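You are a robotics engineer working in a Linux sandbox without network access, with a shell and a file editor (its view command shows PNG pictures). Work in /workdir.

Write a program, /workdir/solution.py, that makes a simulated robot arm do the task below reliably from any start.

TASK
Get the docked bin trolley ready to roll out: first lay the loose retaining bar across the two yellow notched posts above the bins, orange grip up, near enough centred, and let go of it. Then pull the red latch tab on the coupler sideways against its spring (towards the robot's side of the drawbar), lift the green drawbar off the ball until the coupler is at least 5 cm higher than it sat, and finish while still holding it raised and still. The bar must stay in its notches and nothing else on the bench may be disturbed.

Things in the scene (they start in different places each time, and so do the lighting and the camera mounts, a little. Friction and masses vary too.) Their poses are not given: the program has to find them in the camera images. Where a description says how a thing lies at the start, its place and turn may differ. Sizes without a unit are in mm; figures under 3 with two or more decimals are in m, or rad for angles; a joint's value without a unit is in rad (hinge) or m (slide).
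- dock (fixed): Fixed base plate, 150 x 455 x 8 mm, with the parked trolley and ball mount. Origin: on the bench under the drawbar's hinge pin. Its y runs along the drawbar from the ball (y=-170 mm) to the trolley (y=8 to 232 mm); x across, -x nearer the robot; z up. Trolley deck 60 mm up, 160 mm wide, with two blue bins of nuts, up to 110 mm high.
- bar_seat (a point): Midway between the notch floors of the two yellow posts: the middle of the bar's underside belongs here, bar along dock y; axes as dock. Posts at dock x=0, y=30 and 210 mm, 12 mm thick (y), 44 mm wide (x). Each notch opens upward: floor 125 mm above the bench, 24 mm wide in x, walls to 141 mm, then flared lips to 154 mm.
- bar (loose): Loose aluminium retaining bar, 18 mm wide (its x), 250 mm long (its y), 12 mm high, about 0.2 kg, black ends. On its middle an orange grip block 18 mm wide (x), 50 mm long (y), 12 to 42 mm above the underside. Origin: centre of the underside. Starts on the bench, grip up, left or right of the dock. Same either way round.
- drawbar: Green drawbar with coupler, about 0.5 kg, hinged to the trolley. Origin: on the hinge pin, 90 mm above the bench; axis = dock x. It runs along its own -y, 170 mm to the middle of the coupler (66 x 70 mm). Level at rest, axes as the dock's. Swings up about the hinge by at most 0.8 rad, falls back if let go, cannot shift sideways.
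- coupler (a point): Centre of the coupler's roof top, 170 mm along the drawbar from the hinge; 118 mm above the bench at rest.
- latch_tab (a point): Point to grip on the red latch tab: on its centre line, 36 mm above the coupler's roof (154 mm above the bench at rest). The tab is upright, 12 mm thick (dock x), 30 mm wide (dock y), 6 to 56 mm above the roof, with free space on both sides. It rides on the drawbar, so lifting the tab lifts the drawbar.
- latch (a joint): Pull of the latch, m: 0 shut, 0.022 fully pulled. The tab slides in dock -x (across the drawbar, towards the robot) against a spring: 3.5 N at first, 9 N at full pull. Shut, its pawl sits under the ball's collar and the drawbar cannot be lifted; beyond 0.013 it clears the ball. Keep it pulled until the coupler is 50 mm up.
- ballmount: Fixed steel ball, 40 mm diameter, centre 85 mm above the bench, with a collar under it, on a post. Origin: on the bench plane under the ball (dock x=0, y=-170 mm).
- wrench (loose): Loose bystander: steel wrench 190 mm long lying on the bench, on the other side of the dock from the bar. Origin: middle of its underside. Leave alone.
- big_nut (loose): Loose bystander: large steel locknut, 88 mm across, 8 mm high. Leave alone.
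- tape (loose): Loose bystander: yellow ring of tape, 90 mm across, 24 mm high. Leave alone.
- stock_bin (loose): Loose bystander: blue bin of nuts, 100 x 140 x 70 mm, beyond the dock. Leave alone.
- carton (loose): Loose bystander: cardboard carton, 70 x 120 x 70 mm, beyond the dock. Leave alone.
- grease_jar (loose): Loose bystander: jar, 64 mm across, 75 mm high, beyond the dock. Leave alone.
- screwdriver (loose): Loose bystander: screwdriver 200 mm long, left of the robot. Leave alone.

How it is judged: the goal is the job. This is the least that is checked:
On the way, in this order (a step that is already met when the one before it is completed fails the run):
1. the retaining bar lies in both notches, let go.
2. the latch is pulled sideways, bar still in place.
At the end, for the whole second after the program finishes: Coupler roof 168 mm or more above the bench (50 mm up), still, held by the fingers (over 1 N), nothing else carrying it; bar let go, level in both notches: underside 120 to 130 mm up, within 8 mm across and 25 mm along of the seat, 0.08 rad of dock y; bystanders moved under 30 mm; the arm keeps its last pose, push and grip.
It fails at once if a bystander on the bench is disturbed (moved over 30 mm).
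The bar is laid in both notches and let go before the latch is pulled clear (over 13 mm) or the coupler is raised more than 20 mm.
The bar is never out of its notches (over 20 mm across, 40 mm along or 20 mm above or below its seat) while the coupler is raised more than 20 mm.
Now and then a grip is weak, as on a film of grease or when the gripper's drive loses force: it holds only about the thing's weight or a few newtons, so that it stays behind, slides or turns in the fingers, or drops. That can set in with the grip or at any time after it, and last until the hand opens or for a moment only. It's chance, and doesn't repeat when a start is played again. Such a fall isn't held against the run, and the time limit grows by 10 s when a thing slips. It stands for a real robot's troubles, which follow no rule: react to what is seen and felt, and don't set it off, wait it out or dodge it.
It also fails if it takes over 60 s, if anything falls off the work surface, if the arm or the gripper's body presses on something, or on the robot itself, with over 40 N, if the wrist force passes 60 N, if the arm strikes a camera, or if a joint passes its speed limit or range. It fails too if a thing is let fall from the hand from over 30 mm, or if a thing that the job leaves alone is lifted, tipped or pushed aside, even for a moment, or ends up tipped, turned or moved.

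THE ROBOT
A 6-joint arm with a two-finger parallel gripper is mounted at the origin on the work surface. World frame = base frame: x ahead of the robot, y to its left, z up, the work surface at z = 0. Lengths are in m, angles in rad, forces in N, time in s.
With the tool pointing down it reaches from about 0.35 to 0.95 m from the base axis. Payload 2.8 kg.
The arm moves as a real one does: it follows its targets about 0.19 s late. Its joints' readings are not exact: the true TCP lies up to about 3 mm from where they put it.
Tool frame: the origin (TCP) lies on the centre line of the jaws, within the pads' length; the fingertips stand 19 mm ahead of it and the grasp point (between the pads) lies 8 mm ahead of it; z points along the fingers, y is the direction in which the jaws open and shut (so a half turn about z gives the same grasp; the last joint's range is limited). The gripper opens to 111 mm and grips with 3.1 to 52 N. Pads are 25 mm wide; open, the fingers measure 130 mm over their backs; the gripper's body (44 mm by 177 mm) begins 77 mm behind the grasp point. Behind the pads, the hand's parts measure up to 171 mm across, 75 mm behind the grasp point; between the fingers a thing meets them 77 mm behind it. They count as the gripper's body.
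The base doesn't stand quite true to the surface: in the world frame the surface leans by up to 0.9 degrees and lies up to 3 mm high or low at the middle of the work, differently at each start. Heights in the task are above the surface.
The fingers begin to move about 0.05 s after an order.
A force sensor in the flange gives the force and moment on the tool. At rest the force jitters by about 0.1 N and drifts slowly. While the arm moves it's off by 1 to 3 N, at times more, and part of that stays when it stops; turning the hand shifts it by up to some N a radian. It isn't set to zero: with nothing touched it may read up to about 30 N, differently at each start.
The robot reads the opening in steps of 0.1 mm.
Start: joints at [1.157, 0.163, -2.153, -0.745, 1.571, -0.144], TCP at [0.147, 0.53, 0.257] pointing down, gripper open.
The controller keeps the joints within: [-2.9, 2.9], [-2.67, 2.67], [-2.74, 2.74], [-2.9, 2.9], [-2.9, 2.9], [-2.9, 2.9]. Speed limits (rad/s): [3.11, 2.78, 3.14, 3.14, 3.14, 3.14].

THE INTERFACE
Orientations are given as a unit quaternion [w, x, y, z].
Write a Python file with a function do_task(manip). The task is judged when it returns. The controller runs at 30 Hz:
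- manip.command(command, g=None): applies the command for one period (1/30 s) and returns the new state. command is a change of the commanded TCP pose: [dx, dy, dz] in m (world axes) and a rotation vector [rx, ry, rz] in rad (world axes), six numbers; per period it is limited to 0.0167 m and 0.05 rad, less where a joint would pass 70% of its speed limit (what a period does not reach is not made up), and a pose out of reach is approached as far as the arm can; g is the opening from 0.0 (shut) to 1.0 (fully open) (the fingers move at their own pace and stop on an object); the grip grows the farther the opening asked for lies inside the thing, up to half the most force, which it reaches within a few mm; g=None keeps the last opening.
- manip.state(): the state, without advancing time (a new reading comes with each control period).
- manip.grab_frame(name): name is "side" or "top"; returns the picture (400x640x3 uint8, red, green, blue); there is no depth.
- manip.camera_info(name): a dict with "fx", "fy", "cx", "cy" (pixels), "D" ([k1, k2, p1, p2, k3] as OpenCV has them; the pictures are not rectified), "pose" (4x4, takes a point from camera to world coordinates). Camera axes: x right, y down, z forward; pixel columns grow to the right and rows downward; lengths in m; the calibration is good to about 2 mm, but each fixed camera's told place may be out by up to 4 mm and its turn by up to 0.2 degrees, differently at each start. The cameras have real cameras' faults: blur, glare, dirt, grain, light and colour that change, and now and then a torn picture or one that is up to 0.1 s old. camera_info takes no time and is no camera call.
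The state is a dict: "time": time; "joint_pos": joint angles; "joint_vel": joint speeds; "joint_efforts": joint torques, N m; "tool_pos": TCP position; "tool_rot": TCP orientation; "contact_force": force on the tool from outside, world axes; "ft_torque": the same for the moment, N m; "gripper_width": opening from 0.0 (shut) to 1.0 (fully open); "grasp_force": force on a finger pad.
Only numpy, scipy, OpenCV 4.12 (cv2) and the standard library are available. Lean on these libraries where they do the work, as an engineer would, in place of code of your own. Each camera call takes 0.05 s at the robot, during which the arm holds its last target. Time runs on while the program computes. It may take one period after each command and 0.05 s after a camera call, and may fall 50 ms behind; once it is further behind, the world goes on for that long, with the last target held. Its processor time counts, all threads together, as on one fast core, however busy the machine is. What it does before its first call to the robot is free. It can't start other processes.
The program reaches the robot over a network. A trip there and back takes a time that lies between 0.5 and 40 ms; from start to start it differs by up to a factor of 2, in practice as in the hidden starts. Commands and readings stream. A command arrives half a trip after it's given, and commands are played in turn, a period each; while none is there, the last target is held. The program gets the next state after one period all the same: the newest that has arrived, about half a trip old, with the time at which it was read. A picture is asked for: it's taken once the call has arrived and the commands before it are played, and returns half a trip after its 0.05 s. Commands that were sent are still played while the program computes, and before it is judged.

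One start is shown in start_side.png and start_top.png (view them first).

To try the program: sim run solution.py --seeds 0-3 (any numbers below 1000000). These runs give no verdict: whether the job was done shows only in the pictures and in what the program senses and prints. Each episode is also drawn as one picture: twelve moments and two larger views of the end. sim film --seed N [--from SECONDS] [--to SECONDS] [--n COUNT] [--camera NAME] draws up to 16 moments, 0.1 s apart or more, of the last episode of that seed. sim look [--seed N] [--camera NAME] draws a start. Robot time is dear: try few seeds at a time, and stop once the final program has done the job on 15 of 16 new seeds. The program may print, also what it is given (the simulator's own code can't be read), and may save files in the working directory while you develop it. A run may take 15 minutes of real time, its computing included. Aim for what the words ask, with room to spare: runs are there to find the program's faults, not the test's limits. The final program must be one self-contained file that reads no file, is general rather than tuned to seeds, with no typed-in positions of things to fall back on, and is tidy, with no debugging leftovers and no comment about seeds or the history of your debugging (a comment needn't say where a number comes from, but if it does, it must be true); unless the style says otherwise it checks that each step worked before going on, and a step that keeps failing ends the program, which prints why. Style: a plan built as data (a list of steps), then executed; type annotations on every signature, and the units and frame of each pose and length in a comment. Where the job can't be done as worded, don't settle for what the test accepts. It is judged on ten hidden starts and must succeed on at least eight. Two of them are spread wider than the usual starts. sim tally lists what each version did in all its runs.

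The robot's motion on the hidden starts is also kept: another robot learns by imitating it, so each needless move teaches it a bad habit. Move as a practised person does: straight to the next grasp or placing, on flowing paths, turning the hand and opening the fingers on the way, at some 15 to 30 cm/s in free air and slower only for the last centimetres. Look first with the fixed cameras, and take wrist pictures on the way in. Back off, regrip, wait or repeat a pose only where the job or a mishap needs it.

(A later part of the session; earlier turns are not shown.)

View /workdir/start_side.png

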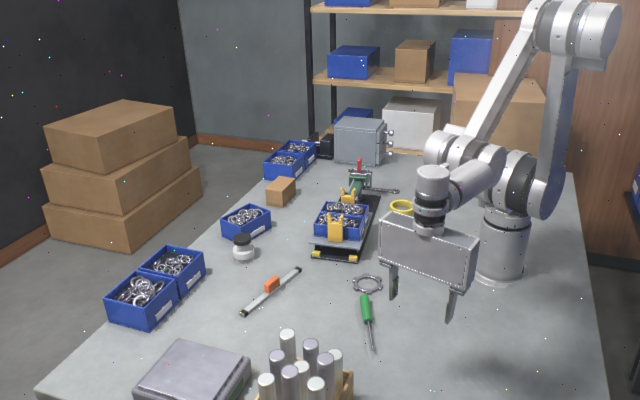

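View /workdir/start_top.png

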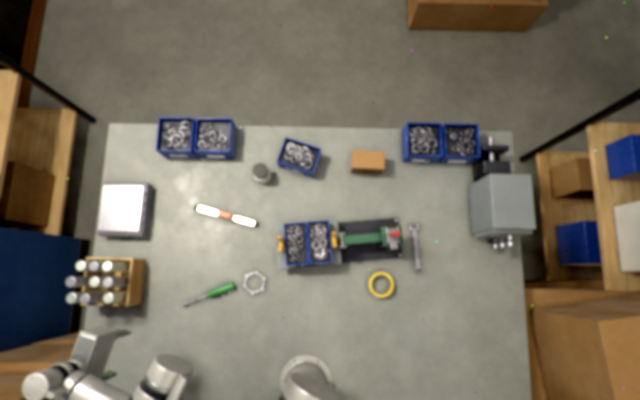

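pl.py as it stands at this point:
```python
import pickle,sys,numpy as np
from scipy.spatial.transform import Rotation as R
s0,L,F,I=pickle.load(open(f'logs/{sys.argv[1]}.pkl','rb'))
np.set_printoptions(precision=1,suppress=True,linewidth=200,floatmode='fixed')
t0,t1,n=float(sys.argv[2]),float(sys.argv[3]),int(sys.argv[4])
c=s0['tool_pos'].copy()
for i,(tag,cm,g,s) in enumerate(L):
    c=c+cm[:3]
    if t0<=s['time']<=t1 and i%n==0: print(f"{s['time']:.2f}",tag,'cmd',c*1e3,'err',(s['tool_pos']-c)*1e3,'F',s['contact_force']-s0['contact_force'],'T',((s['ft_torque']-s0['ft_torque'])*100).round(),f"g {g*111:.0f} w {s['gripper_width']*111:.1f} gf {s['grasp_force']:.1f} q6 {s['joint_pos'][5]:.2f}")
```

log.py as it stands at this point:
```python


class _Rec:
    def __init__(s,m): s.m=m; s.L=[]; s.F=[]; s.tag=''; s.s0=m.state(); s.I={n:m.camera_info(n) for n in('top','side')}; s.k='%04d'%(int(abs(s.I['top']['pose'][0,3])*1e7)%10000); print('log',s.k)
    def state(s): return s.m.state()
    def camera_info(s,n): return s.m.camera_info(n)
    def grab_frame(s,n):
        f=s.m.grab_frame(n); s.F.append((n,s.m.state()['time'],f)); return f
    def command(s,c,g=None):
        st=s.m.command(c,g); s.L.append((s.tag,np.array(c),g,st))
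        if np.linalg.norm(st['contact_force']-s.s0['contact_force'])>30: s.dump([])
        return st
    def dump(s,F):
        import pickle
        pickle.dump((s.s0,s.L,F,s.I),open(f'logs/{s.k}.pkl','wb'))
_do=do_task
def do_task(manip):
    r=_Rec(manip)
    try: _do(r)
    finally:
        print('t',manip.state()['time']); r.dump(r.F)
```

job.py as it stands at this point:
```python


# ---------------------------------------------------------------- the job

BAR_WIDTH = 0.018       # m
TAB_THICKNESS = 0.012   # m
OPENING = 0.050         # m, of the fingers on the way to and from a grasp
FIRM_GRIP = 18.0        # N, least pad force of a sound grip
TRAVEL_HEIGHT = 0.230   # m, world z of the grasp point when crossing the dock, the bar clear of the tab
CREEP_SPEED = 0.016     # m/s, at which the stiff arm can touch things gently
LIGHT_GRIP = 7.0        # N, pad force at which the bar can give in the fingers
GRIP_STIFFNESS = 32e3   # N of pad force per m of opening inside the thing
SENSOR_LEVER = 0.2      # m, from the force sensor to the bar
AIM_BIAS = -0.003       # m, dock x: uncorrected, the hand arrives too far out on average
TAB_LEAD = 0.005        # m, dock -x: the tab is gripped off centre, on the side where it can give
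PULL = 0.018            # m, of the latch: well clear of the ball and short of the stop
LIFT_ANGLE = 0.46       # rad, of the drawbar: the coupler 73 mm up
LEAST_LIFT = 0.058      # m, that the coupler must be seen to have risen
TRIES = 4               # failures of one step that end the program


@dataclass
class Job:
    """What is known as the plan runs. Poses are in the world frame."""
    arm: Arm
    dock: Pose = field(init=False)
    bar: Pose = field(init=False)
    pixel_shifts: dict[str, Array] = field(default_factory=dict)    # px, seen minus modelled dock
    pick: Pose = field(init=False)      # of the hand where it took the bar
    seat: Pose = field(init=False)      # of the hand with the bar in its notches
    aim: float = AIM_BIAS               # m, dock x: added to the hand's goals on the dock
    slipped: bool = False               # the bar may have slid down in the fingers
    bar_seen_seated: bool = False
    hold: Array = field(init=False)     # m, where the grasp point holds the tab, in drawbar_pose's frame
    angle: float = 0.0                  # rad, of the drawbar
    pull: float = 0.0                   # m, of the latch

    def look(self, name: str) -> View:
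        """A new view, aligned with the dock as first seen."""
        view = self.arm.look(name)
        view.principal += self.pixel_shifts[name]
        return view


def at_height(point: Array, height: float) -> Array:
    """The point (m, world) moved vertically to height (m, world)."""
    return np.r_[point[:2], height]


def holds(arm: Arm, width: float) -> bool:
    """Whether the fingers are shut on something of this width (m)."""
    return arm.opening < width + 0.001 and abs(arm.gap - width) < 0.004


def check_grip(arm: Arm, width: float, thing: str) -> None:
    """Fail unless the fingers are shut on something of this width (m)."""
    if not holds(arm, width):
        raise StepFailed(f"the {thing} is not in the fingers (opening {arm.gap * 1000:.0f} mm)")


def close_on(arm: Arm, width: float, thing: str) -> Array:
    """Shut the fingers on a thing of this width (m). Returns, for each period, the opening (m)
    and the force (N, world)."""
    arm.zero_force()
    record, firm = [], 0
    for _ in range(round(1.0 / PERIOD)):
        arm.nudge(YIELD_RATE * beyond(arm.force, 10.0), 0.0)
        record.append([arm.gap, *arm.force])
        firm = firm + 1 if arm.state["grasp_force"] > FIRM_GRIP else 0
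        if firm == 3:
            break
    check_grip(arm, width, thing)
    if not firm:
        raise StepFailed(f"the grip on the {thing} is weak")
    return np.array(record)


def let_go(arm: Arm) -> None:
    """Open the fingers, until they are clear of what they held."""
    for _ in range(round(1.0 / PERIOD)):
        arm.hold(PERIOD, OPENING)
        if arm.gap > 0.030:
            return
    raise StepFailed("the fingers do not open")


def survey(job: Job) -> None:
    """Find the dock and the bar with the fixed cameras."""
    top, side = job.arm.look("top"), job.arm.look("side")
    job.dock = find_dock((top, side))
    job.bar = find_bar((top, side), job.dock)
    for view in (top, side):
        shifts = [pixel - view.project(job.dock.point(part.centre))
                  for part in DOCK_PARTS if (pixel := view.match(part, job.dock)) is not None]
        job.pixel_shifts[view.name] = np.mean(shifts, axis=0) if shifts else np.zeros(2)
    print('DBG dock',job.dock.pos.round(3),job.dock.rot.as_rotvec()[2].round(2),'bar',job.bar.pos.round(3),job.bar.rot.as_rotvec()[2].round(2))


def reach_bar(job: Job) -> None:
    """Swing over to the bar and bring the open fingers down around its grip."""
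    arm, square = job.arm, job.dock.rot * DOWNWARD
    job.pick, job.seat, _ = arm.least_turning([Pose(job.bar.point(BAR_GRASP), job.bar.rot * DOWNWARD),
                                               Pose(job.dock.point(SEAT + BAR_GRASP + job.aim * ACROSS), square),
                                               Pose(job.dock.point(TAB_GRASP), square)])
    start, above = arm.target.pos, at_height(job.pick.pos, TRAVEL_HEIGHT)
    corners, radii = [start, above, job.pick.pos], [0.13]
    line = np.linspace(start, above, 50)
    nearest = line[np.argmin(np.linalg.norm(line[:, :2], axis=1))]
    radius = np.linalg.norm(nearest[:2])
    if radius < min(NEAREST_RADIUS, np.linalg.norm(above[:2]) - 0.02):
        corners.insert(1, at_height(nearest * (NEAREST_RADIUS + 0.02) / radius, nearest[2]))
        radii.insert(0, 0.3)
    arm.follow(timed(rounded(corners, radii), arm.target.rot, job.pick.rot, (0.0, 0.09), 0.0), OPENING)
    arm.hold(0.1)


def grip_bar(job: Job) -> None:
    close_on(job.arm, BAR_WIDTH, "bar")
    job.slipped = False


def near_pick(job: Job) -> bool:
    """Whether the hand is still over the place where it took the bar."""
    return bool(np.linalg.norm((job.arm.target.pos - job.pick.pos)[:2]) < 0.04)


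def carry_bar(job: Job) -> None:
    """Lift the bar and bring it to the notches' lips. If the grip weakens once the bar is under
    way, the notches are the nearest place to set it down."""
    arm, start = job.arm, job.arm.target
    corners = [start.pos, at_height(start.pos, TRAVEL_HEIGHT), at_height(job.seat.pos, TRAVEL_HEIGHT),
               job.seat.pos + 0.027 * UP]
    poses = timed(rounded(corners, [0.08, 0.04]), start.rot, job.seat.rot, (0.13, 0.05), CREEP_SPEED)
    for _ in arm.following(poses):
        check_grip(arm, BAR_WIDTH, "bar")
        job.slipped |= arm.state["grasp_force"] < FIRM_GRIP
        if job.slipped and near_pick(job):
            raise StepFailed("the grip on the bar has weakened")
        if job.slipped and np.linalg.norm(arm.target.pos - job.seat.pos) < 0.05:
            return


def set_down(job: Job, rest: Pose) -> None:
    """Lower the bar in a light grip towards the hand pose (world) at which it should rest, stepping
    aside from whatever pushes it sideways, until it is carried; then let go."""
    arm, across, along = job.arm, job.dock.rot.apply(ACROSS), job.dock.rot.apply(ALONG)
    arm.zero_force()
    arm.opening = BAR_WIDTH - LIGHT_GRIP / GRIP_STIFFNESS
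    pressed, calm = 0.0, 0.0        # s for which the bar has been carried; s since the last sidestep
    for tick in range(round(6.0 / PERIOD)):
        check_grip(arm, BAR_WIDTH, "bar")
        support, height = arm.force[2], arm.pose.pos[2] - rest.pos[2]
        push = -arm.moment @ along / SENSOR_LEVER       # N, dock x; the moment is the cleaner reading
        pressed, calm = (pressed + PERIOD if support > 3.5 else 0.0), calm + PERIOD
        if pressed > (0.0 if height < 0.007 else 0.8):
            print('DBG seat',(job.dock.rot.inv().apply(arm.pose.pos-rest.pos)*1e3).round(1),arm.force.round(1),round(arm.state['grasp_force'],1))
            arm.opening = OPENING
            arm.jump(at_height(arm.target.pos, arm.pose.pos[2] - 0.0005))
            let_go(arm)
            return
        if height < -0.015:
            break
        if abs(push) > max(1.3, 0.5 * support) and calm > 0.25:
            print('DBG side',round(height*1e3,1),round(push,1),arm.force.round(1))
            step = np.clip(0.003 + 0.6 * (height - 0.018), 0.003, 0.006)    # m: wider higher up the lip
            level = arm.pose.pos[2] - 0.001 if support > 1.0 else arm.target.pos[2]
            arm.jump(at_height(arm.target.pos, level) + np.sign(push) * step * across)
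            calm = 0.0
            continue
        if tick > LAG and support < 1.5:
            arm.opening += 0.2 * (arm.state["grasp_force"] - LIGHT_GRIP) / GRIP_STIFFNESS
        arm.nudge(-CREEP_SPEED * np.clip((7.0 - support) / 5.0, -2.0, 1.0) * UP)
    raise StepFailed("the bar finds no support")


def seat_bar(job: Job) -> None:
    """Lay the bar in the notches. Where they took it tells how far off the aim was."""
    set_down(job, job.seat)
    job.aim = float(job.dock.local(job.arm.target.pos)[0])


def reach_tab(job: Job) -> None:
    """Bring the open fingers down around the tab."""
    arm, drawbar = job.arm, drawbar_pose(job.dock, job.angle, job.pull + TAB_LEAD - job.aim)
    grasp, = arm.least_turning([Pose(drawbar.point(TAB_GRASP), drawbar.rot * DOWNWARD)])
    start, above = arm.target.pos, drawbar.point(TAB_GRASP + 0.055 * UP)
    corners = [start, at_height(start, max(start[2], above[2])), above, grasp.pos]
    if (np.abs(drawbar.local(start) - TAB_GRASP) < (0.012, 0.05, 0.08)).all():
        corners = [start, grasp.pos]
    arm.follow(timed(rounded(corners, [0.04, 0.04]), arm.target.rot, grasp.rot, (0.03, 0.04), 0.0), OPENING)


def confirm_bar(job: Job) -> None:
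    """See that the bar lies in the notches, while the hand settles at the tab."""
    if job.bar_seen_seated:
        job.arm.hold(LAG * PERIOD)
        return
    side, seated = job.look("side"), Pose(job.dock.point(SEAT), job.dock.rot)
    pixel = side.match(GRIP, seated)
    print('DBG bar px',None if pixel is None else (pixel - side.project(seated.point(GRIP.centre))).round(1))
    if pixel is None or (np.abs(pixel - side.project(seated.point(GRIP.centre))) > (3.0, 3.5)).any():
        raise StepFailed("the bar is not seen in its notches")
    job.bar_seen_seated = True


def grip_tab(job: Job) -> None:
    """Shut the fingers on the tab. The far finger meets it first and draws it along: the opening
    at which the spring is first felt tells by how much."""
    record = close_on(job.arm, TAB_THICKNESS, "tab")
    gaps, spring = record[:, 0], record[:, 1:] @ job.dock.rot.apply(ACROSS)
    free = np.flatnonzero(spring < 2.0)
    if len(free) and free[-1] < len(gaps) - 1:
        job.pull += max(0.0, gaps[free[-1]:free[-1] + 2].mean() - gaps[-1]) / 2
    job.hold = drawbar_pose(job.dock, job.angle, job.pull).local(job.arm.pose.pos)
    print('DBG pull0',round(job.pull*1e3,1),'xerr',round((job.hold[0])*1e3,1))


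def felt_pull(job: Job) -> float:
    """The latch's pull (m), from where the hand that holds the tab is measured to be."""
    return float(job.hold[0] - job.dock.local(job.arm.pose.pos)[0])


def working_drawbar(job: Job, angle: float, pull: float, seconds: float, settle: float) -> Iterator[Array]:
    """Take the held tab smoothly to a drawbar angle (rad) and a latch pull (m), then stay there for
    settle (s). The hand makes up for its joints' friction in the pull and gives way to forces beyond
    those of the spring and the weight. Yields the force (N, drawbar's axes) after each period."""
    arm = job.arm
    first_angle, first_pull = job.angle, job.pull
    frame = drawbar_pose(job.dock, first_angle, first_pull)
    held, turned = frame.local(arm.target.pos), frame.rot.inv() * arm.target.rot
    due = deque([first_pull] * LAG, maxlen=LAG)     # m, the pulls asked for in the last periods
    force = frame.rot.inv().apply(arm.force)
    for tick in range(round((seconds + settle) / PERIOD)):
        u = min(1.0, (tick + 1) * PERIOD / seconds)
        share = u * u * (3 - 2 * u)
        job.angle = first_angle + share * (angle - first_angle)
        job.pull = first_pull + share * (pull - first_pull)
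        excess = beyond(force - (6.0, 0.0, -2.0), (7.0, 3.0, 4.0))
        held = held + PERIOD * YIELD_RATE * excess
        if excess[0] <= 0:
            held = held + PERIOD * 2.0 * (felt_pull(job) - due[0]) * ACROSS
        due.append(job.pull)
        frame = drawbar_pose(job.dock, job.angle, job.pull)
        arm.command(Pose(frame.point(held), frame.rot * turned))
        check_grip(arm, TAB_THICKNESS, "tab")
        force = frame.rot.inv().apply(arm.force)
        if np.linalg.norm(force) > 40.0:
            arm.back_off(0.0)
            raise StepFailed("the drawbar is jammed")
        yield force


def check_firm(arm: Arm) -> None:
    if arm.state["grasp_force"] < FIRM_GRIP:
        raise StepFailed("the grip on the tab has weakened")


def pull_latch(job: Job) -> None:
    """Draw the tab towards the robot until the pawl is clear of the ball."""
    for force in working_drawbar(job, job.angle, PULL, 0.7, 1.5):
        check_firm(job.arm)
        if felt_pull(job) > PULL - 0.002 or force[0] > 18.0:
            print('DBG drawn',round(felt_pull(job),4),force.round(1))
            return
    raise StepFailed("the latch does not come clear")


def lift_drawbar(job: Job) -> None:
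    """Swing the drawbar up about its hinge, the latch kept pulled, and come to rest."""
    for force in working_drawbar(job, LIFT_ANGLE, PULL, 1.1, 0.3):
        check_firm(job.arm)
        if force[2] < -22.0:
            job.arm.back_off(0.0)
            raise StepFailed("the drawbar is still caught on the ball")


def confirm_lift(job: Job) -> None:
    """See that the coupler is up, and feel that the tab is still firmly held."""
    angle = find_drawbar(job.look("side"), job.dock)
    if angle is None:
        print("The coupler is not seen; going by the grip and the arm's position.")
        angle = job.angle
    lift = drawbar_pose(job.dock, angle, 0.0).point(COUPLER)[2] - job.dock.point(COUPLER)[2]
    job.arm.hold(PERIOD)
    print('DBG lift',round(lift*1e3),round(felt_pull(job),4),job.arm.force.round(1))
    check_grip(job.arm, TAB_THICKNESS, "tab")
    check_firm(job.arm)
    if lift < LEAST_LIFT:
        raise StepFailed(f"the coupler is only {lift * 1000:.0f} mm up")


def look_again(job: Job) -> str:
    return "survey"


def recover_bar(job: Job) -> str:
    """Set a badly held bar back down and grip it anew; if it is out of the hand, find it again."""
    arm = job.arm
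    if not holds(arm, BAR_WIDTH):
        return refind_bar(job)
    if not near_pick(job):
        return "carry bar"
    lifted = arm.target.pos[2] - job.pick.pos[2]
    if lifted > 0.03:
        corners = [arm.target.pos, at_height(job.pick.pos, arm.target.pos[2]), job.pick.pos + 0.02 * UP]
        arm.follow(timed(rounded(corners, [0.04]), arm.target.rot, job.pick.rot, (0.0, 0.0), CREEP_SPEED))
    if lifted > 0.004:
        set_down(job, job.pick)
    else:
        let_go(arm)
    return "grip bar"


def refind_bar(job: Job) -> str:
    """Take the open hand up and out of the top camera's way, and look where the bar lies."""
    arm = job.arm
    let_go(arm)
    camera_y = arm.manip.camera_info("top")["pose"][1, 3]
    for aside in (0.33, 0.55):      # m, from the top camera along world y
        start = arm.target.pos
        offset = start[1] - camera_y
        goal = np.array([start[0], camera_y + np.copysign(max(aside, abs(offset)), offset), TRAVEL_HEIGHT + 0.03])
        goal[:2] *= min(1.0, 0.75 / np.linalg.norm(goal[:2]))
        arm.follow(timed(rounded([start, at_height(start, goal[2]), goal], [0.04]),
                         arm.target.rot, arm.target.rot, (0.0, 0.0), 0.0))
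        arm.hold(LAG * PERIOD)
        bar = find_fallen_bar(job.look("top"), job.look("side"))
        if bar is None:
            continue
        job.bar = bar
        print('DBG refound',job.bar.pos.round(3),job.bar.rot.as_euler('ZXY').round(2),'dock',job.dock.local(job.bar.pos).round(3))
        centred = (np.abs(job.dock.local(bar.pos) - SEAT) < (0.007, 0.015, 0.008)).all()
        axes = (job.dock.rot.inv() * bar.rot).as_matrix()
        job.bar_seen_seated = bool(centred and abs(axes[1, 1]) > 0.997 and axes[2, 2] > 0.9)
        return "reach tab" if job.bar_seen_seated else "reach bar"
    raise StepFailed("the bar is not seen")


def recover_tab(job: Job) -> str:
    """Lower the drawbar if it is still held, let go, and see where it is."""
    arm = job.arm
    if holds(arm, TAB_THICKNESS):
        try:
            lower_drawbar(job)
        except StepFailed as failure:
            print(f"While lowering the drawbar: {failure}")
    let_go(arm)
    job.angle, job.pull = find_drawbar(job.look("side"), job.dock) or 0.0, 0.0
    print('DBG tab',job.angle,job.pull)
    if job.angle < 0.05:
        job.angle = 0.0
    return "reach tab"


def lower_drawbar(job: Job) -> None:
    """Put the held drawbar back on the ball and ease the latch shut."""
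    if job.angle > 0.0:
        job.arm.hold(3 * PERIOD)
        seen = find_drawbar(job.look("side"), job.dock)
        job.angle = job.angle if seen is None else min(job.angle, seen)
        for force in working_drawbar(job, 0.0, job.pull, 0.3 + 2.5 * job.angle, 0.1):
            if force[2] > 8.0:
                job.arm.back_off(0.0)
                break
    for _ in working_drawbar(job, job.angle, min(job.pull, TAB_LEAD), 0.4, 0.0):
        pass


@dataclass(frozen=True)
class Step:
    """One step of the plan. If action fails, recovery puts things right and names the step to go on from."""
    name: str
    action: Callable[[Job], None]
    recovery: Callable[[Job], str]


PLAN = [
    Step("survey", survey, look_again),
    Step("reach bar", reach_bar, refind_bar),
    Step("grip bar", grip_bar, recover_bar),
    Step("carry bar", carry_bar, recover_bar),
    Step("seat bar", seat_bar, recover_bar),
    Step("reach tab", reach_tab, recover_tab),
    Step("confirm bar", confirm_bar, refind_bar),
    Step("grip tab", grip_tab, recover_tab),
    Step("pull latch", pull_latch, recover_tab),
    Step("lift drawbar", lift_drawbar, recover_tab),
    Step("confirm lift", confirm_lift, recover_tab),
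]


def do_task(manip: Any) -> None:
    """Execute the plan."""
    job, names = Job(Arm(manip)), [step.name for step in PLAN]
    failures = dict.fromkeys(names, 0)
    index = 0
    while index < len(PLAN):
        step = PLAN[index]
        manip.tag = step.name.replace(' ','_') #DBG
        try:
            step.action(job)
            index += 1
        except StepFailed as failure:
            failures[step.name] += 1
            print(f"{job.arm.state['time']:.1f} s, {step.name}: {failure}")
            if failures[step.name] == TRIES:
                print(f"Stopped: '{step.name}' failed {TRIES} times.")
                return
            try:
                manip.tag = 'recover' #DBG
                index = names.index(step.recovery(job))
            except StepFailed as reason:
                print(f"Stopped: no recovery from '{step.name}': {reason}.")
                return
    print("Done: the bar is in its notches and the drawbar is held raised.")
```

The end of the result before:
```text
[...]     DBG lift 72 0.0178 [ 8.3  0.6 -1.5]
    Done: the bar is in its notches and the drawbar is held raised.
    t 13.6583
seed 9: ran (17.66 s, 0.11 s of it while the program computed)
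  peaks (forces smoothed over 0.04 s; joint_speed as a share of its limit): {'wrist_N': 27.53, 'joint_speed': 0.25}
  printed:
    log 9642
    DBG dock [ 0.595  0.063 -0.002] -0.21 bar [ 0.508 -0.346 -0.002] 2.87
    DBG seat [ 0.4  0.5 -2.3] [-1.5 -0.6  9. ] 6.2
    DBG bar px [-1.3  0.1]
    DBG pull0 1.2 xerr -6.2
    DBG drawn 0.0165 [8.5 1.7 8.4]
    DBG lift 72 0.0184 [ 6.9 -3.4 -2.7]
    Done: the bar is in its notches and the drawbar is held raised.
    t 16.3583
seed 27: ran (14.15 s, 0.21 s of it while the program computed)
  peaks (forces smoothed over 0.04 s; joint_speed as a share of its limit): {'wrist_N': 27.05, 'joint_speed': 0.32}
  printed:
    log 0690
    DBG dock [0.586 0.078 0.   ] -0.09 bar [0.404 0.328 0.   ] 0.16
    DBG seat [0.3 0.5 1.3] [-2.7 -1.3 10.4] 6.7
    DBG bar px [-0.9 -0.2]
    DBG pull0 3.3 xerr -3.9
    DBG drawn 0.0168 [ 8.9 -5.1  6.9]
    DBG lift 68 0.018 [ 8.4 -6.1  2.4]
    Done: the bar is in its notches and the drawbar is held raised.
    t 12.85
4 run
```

```bash
cd /workdir; sed -i 's/TAB_LEAD = 0.005 /TAB_LEAD = 0.006 /' job.py; python3 - <<'E'
s=open('log.py').read()
s=s.replace("        st=s.m.command(c,g);","""        j=INJ.get(s.k)
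        if j and not getattr(s,'done',0):
            n=sum(l[0]==j[0] for l in s.L)
            if n>=j[1]*30:
                s.n=getattr(s,'n',0)+1
                if s.n>j[3]*30 or g>.3: s.done=1
                else: g=j[2]/111
        st=s.m.command(c,g);""")
s=s.replace("class _Rec","INJ={}\nclass _Rec")
open('log.py','w').write(s)
E
cat > inj.sh <<'E'
(cat head.py perc.py mot.py job.py log.py; echo "INJ=$1") > dev.py; sim run dev.py --seeds $2 | grep -v "DBG \(dock\|drawn\|bar px\)"
E
sh inj.sh "{'2555':('carry_bar',.95,20,.25),'9642':('carry_bar',1.3,20,.25),'0690':('carry_bar',1.4,20,.25),'4720':('lift_drawbar',.95,14,.3)}" 2,3,9,27
```

```text
seed 2: ran (20.77 s, 0.11 s of it while the program computed)
  peaks (forces smoothed over 0.04 s; joint_speed as a share of its limit): {'wrist_N': 29.79, 'joint_speed': 0.22}
  printed:
    log 4720
    DBG side 18.8 -5.6 [-5.6  0.8  5.9]
    DBG seat [-2.8  0.4 -1.2] [-3.9  0.3 15.1] 7.6
    DBG pull0 3.3 xerr -8.4
    13.5 s, lift drawbar: the grip on the tab has weakened
    DBG tab 0.0 0.0
    DBG pull0 5.3 xerr -7.1
    DBG lift 73 0.0177 [ 8.3 -0.6 -7. ]
    Done: the bar is in its notches and the drawbar is held raised.
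    t 19.4667
seed 3: ran (7.61 s, 0.09 s of it while the program computed)
  peaks (forces smoothed over 0.04 s; joint_speed as a share of its limit): {'wrist_N': 5.5, 'joint_speed': 0.22}
  printed:
    log 2555
    4.8 s, carry bar: the grip on the bar has weakened
    Stopped: no recovery from 'carry bar': the bar is not in the fingers (opening 0 mm).
    t 6.3083
seed 9: ran (23.52 s, 0.39 s of it while the program computed)
  peaks (forces smoothed over 0.04 s; joint_speed as a share of its limit): {'wrist_N': 27.07, 'joint_speed': 0.25}
  printed:
    log 9642
    7.2 s, carry bar: the bar is not in the fingers (opening 11 mm)
    DBG refound [ 0.529 -0.269  0.004] [ 2.92 -0.03 -0.06] dock [ 0.003 -0.338  0.006]
    DBG seat [0.5 0.5 1.1] [-3.3 -1.2 10.5] 7.5
    DBG pull0 3.3 xerr -5.1
    DBG lift 72 0.0178 [ 8.1 -3.  -3.6]
    Done: the bar is in its notches and the drawbar is held raised.
    t 22.225
seed 27: ran (13.26 s, 0.11 s of it while the program computed)
  peaks (forces smoothed over 0.04 s; joint_speed as a share of its limit): {'wrist_N': 14.43, 'joint_speed': 0.31}
  printed:
    log 0690
    3.7 s, carry bar: the grip on the bar has weakened
    DBG seat [0.  0.2 6.4] [-2.9 -1.4  9. ] 6.8
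    6.1 s, carry bar: the grip on the bar has weakened
    DBG seat [0.8 0.8 6.8] [-3.8 -1.2 12.9] 7.1
    8.1 s, carry bar: the grip on the bar has weakened
    DBG seat [1.4 1.1 6.5] [-1.5  0.2 16.2] 7.2
    12.0 s, carry bar: the grip on the bar has weakened
    Stopped: 'carry bar' failed 4 times.
    t 11.9583
seed 2 drawn, picture: /workdir/pics/film_66_2.png
seed 3 drawn, picture: /workdir/pics/film_66_3.png
seed 9 drawn, picture: /workdir/pics/film_66_9.png
seed 27 drawn, picture: /workdir/pics/film_66_27.png
4 run
```

```bash
cd /workdir; python3 pl.py 0690 3.2 6.4 2 | cut -c1-140; python3 pl.py 0690 11.3 12.1 2 | cut -c1-140
```

View /workdir/pics/film_66_27.png

View /workdir/pics/film_66_3.png

```text
3.26 grip_bar cmd [403.7 328.5  35.1] err [0.6 0.3 1.8] F [-1.4  0.5  3.9] T [-13.0  22.0  -0.0] g 0 w 18.0 gf 25.9 q6 -1.20
3.33 carry_bar cmd [403.7 328.5  35.7] err [0.8 0.4 1.2] F [-1.8 -0.2  7.3] T [-23.0  30.0  -1.0] g 0 w 18.0 gf 25.9 q6 -1.20
3.39 carry_bar cmd [403.7 328.5  38.1] err [ 0.8  0.5 -1.2] F [-1.8 -0.2  7.0] T [-24.0  29.0  -1.0] g 0 w 18.0 gf 25.9 q6 -1.20
3.46 carry_bar cmd [403.7 328.5  43.5] err [ 0.8  0.5 -6.5] F [-2.1  0.1  7.1] T [-24.0  30.0  -1.0] g 0 w 18.0 gf 25.9 q6 -1.20
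3.52 carry_bar cmd [403.7 328.5  51.4] err [  0.8   0.5 -14.2] F [ 0.1  1.3 -1.6] T [13.0 -4.0  0.0] g 0 w 18.0 gf 25.9 q6 -1.20
3.59 carry_bar cmd [403.7 328.5  62.1] err [  0.2   0.1 -23.2] F [-0.6  0.8 -3.9] T [3.0 7.0 1.0] g 0 w 18.0 gf 25.9 q6 -1.20
3.66 carry_bar cmd [403.7 328.5  75.4] err [  0.8   0.4 -30.4] F [-0.3  0.8 -3.5] T [4.0 6.0 8.0] g 0 w 17.9 gf 26.0 q6 -1.20
3.73 recover cmd [403.7 328.5  82.4] err [  2.4   1.4 -27.4] F [-0.5  0.5 -3.4] T [7.0 4.0 0.0] g 0 w 17.9 gf 26.0 q6 -1.20
3.79 recover cmd [403.7 328.5  80.2] err [  3.7   2.1 -13.2] F [-0.5  0.6 -2.8] T [ 3.0  5.0 -0.0] g 0 w 17.9 gf 26.0 q6 -1.20
3.86 recover cmd [403.7 328.5  75.3] err [5.4 3.2 2.3] F [ 0.4  1.1 -1.0] T [ 6.0 -2.0 -0.0] g 0 w 17.9 gf 26.0 q6 -1.20
3.92 recover cmd [403.7 328.5  69.8] err [ 5.7  3.3 12.2] F [-0.2  1.4 -0.5] T [ 6.0  1.0 -0.0] g 0 w 17.9 gf 26.0 q6 -1.20
3.99 recover cmd [403.7 328.5  65.6] err [ 4.3  2.7 14.8] F [ 0.5  1.9 -0.9] T [ 9.0 -1.0 -0.0] g 0 w 17.9 gf 26.0 q6 -1.20
4.06 recover cmd [403.7 328.5  62.3] err [ 2.0  1.3 12.9] F [-0.6  1.2 -1.8] T [ 3.0  6.0 -1.0] g 0 w 17.9 gf 26.0 q6 -1.20
4.12 recover cmd [403.7 328.5  59.8] err [ 0.8  0.6 10.1] F [ 0.2  1.3 -1.4] T [ 5.0  1.0 -0.0] g 0 w 17.9 gf 26.0 q6 -1.20
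4.19 recover cmd [403.7 328.5  57.9] err [0.1 0.2 6.9] F [ 0.1  1.0 -2.1] T [ 5.0  2.0 -0.0] g 0 w 17.9 gf 26.0 q6 -1.20
4.26 recover cmd [403.7 328.5  56.3] err [-0.6 -0.2  4.4] F [-0.1  1.0 -1.7] T [ 4.0  1.0 -1.0] g 0 w 17.9 gf 26.0 q6 -1.20
4.33 recover cmd [403.7 328.5  55.1] err [-0.8 -0.3  3.1] F [-0.4  1.0 -1.5] T [ 4.0  2.0 -0.0] g 0 w 17.9 gf 26.0 q6 -1.20
4.39 recover cmd [403.7 328.5  54.1] err [-0.7 -0.2  2.8] F [ 0.2  1.5 -1.8] T [ 7.0  1.0 -0.0] g 18 w 17.9 gf 26.0 q6 -1.20
4.46 recover cmd [403.7 328.5  53.0] err [-0.5 -0.1  3.0] F [ 0.1  1.5 -1.7] T [ 7.0 -1.0 -0.0] g 18 w 17.9 gf 26.0 q6 -1.20
4.53 recover cmd [403.7 328.5  51.9] err [-0.4 -0.1  3.3] F [ 0.3  2.0 -1.3] T [ 8.0 -0.0 -1.0] g 18 w 18.0 gf 17.1 q6 -1.20
4.59 recover cmd [403.7 328.5  50.9] err [-0.4 -0.1  3.5] F [ 0.2  2.0 -1.3] T [8.0 0.0 0.0] g 18 w 18.0 gf 8.3 q6 -1.20
4.66 recover cmd [403.7 328.5  49.8] err [-0.5 -0.1  3.4] F [ 0.0  1.4 -1.5] T [ 6.0  0.0 -0.0] g 18 w 18.0 gf 7.6 q6 -1.20
4.72 recover cmd [403.7 328.5  48.7] err [-0.6 -0.2  3.2] F [-0.1  1.2 -1.8] T [5.0 1.0 0.0] g 18 w 18.0 gf 7.2 q6 -1.20
4.79 recover cmd [403.7 328.5  47.7] err [-0.8 -0.3  3.1] F [-0.2  1.1 -1.7] T [ 5.0  1.0 -1.0] g 18 w 18.0 gf 7.1 q6 -1.20
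4.86 recover cmd [403.7 328.5  46.6] err [-1.0 -0.4  2.9] F [-0.1  1.5 -1.5] T [ 5.0  0.0 -1.0] g 18 w 18.0 gf 7.0 q6 -1.20
4.92 recover cmd [403.7 328.5  45.5] err [-1.2 -0.6  2.8] F [ 0.1  0.9 -1.1] T [ 4.0  1.0 -0.0] g 18 w 18.0 gf 7.0 q6 -1.20
4.99 recover cmd [403.7 328.5  44.5] err [-1.4 -0.6  2.7] F [ 0.1  1.0 -1.2] T [ 6.0  0.0 -0.0] g 18 w 18.0 gf 7.0 q6 -1.20
5.06 recover cmd [403.7 328.5  43.4] err [-1.6 -0.8  2.6] F [-0.3  0.8 -1.2] T [ 5.0  2.0 -0.0] g 18 w 18.0 gf 7.0 q6 -1.20
5.12 recover cmd [403.7 328.5  42.3] err [-1.5 -0.7  2.6] F [-0.2  1.1 -1.0] T [ 5.0  2.0 -1.0] g 18 w 18.0 gf 7.0 q6 -1.20
5.19 recover cmd [403.7 328.5  41.3] err [-0.8 -0.3  3.0] F [-0.1  1.1 -1.1] T [ 6.0 -0.0 -0.0] g 18 w 18.0 gf 7.0 q6 -1.20
5.26 recover cmd [403.7 328.5  40.2] err [-0.4 -0.1  3.2] F [-0.0  1.5 -1.3] T [ 6.0  1.0 -1.0] g 18 w 18.0 gf 7.0 q6 -1.20
5.33 recover cmd [403.7 328.5  39.1] err [-0.2  0.0  3.3] F [ 0.1  1.4 -1.2] T [ 6.0  1.0 -0.0] g 18 w 18.0 gf 7.0 q6 -1.20
5.39 recover cmd [403.7 328.5  38.1] err [0.0 0.2 3.4] F [-3.2 -0.2  7.2] T [-17.0  58.0   0.0] g 18 w 18.0 gf 6.8 q6 -1.20
5.46 recover cmd [403.7 328.5  41.0] err [0.7 0.6 0.2] F [-0.2  1.4  0.5] T [ 6.0 -1.0 -0.0] g 50 w 18.5 gf 0.0 q6 -1.20
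5.53 recover cmd [403.7 328.5  41.0] err [ 0.5  0.5 -0.3] F [-0.1  1.3  0.3] T [5.0 1.0 0.0] g 50 w 23.8 gf 0.0 q6 -1.20
5.59 recover cmd [403.7 328.5  41.0] err [ 0.5  0.5 -0.3] F [-0.1  1.2  0.4] T [ 5.0  3.0 -0.0] g 50 w 31.3 gf 0.0 q6 -1.20
5.66 grip_bar cmd [403.7 328.5  41.0] err [ 0.5  0.5 -0.3] F [0.2 1.3 0.6] T [ 7.0  2.0 -0.0] g 0 w 38.4 gf 0.0 q6 -1.20
5.72 grip_bar cmd [403.7 328.5  41.0] err [ 0.5  0.5 -0.3] F [-0.2  1.4  0.5] T [ 6.0  1.0 -0.0] g 0 w 35.8 gf 0.0 q6 -1.20
5.79 grip_bar cmd [403.7 328.5  41.0] err [ 0.5  0.5 -0.3] F [-0.2  1.3  0.3] T [ 5.0  2.0 -0.0] g 0 w 29.0 gf 0.0 q6 -1.20
5.86 grip_bar cmd [403.7 328.5  41.0] err [ 0.5  0.5 -0.3] F [-0.2  1.4  0.6] T [6.0 1.0 0.0] g 0 w 21.1 gf 0.0 q6 -1.20
5.92 grip_bar cmd [403.7 328.5  41.0] err [ 0.5  0.5 -0.3] F [0.1 1.5 7.5] T [12.0 -7.0 -2.0] g 0 w 17.9 gf 26.0 q6 -1.20
5.99 carry_bar cmd [403.7 328.5  41.6] err [ 0.4  0.4 -0.9] F [1.2 1.8 5.4] T [ 22.0 -30.0  -0.0] g 0 w 17.9 gf 26.0 q6 -1.20
6.06 carry_bar cmd [403.7 328.5  44.0] err [ 0.2  0.3 -3.2] F [0.1 1.3 0.6] T [16.0 -8.0 -1.0] g 0 w 17.9 gf 26.0 q6 -1.20
6.12 carry_bar cmd [403.7 328.5  49.2] err [-0.0  0.1 -8.1] F [ 0.1  1.4 -0.6] T [ 6.0 -7.0  0.0] g 0 w 18.0 gf 7.5 q6 -1.20
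6.19 recover cmd [403.7 328.5  48.1] err [ 0.1  0.3 -5.2] F [-0.3  0.6 -2.5] T [3.0 3.0 0.0] g 18 w 17.9 gf 26.0 q6 -1.20
6.26 recover cmd [403.7 328.5  47.0] err [ 1.0  0.7 -1.0] F [-0.1  0.5 -2.1] T [ 4.0  1.0 -0.0] g 18 w 17.9 gf 26.0 q6 -1.20
6.33 recover cmd [403.7 328.5  46.0] err [1.9 1.3 2.8] F [ 0.6  1.1 -1.6] T [ 5.0 -0.0 -1.0] g 18 w 18.0 gf 16.1 q6 -1.20
6.39 recover cmd [403.7 328.5  44.9] err [2.2 1.4 4.5] F [ 0.0  1.4 -3.0] T [5.0 2.0 1.0] g 18 w 18.0 gf 8.2 q6 -1.20
11.32 recover cmd [403.7 328.5  41.1] err [1.3 0.8 0.1] F [-0.0  1.2  0.9] T [ 7.0 -0.0  1.0] g 50 w 23.8 gf 0.0 q6 -1.20
11.39 recover cmd [403.7 328.5  41.1] err [1.3 0.8 0.1] F [-0.8  1.0  0.1] T [4.0 5.0 0.0] g 50 w 31.3 gf 0.0 q6 -1.20
11.46 grip_bar cmd [403.7 328.5  41.1] err [1.3 0.8 0.1] F [-0.2  1.2  0.3] T [ 4.0  2.0 -1.0] g 0 w 38.4 gf 0.0 q6 -1.20
11.53 grip_bar cmd [403.7 328.5  41.1] err [ 1.1  0.7 -0.1] F [-0.3  1.1  0.1] T [ 4.0  2.0 -0.0] g 0 w 35.8 gf 0.0 q6 -1.20
11.59 grip_bar cmd [403.7 328.5  41.1] err [ 0.8  0.5 -0.6] F [-0.3  1.0  0.4] T [4.0 2.0 0.0] g 0 w 29.1 gf 0.0 q6 -1.20
11.66 grip_bar cmd [403.7 328.5  41.1] err [ 0.6  0.4 -0.8] F [-0.6  1.1  0.2] T [5.0 3.0 0.0] g 0 w 21.1 gf 0.0 q6 -1.20
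11.72 grip_bar cmd [403.7 328.5  41.1] err [ 0.6  0.4 -0.6] F [-0.0  1.1 -1.7] T [ 4.0  2.0 -0.0] g 0 w 17.9 gf 25.9 q6 -1.20
11.79 carry_bar cmd [403.7 328.5  41.7] err [ 0.7  0.4 -0.8] F [-0.2  1.2 -2.1] T [ 4.0  2.0 -1.0] g 0 w 17.9 gf 25.9 q6 -1.20
11.86 carry_bar cmd [403.7 328.5  44.1] err [ 0.9  0.6 -2.6] F [ 0.2  0.8 -2.1] T [ 4.0  0.0 -0.0] g 0 w 17.9 gf 25.9 q6 -1.20
11.93 carry_bar cmd [403.7 328.5  49.3] err [ 0.9  0.6 -7.1] F [ 0.1  1.4 -2.3] T [ 4.0  2.0 -0.0] g 20 w 17.9 gf 25.9 q6 -1.20
```

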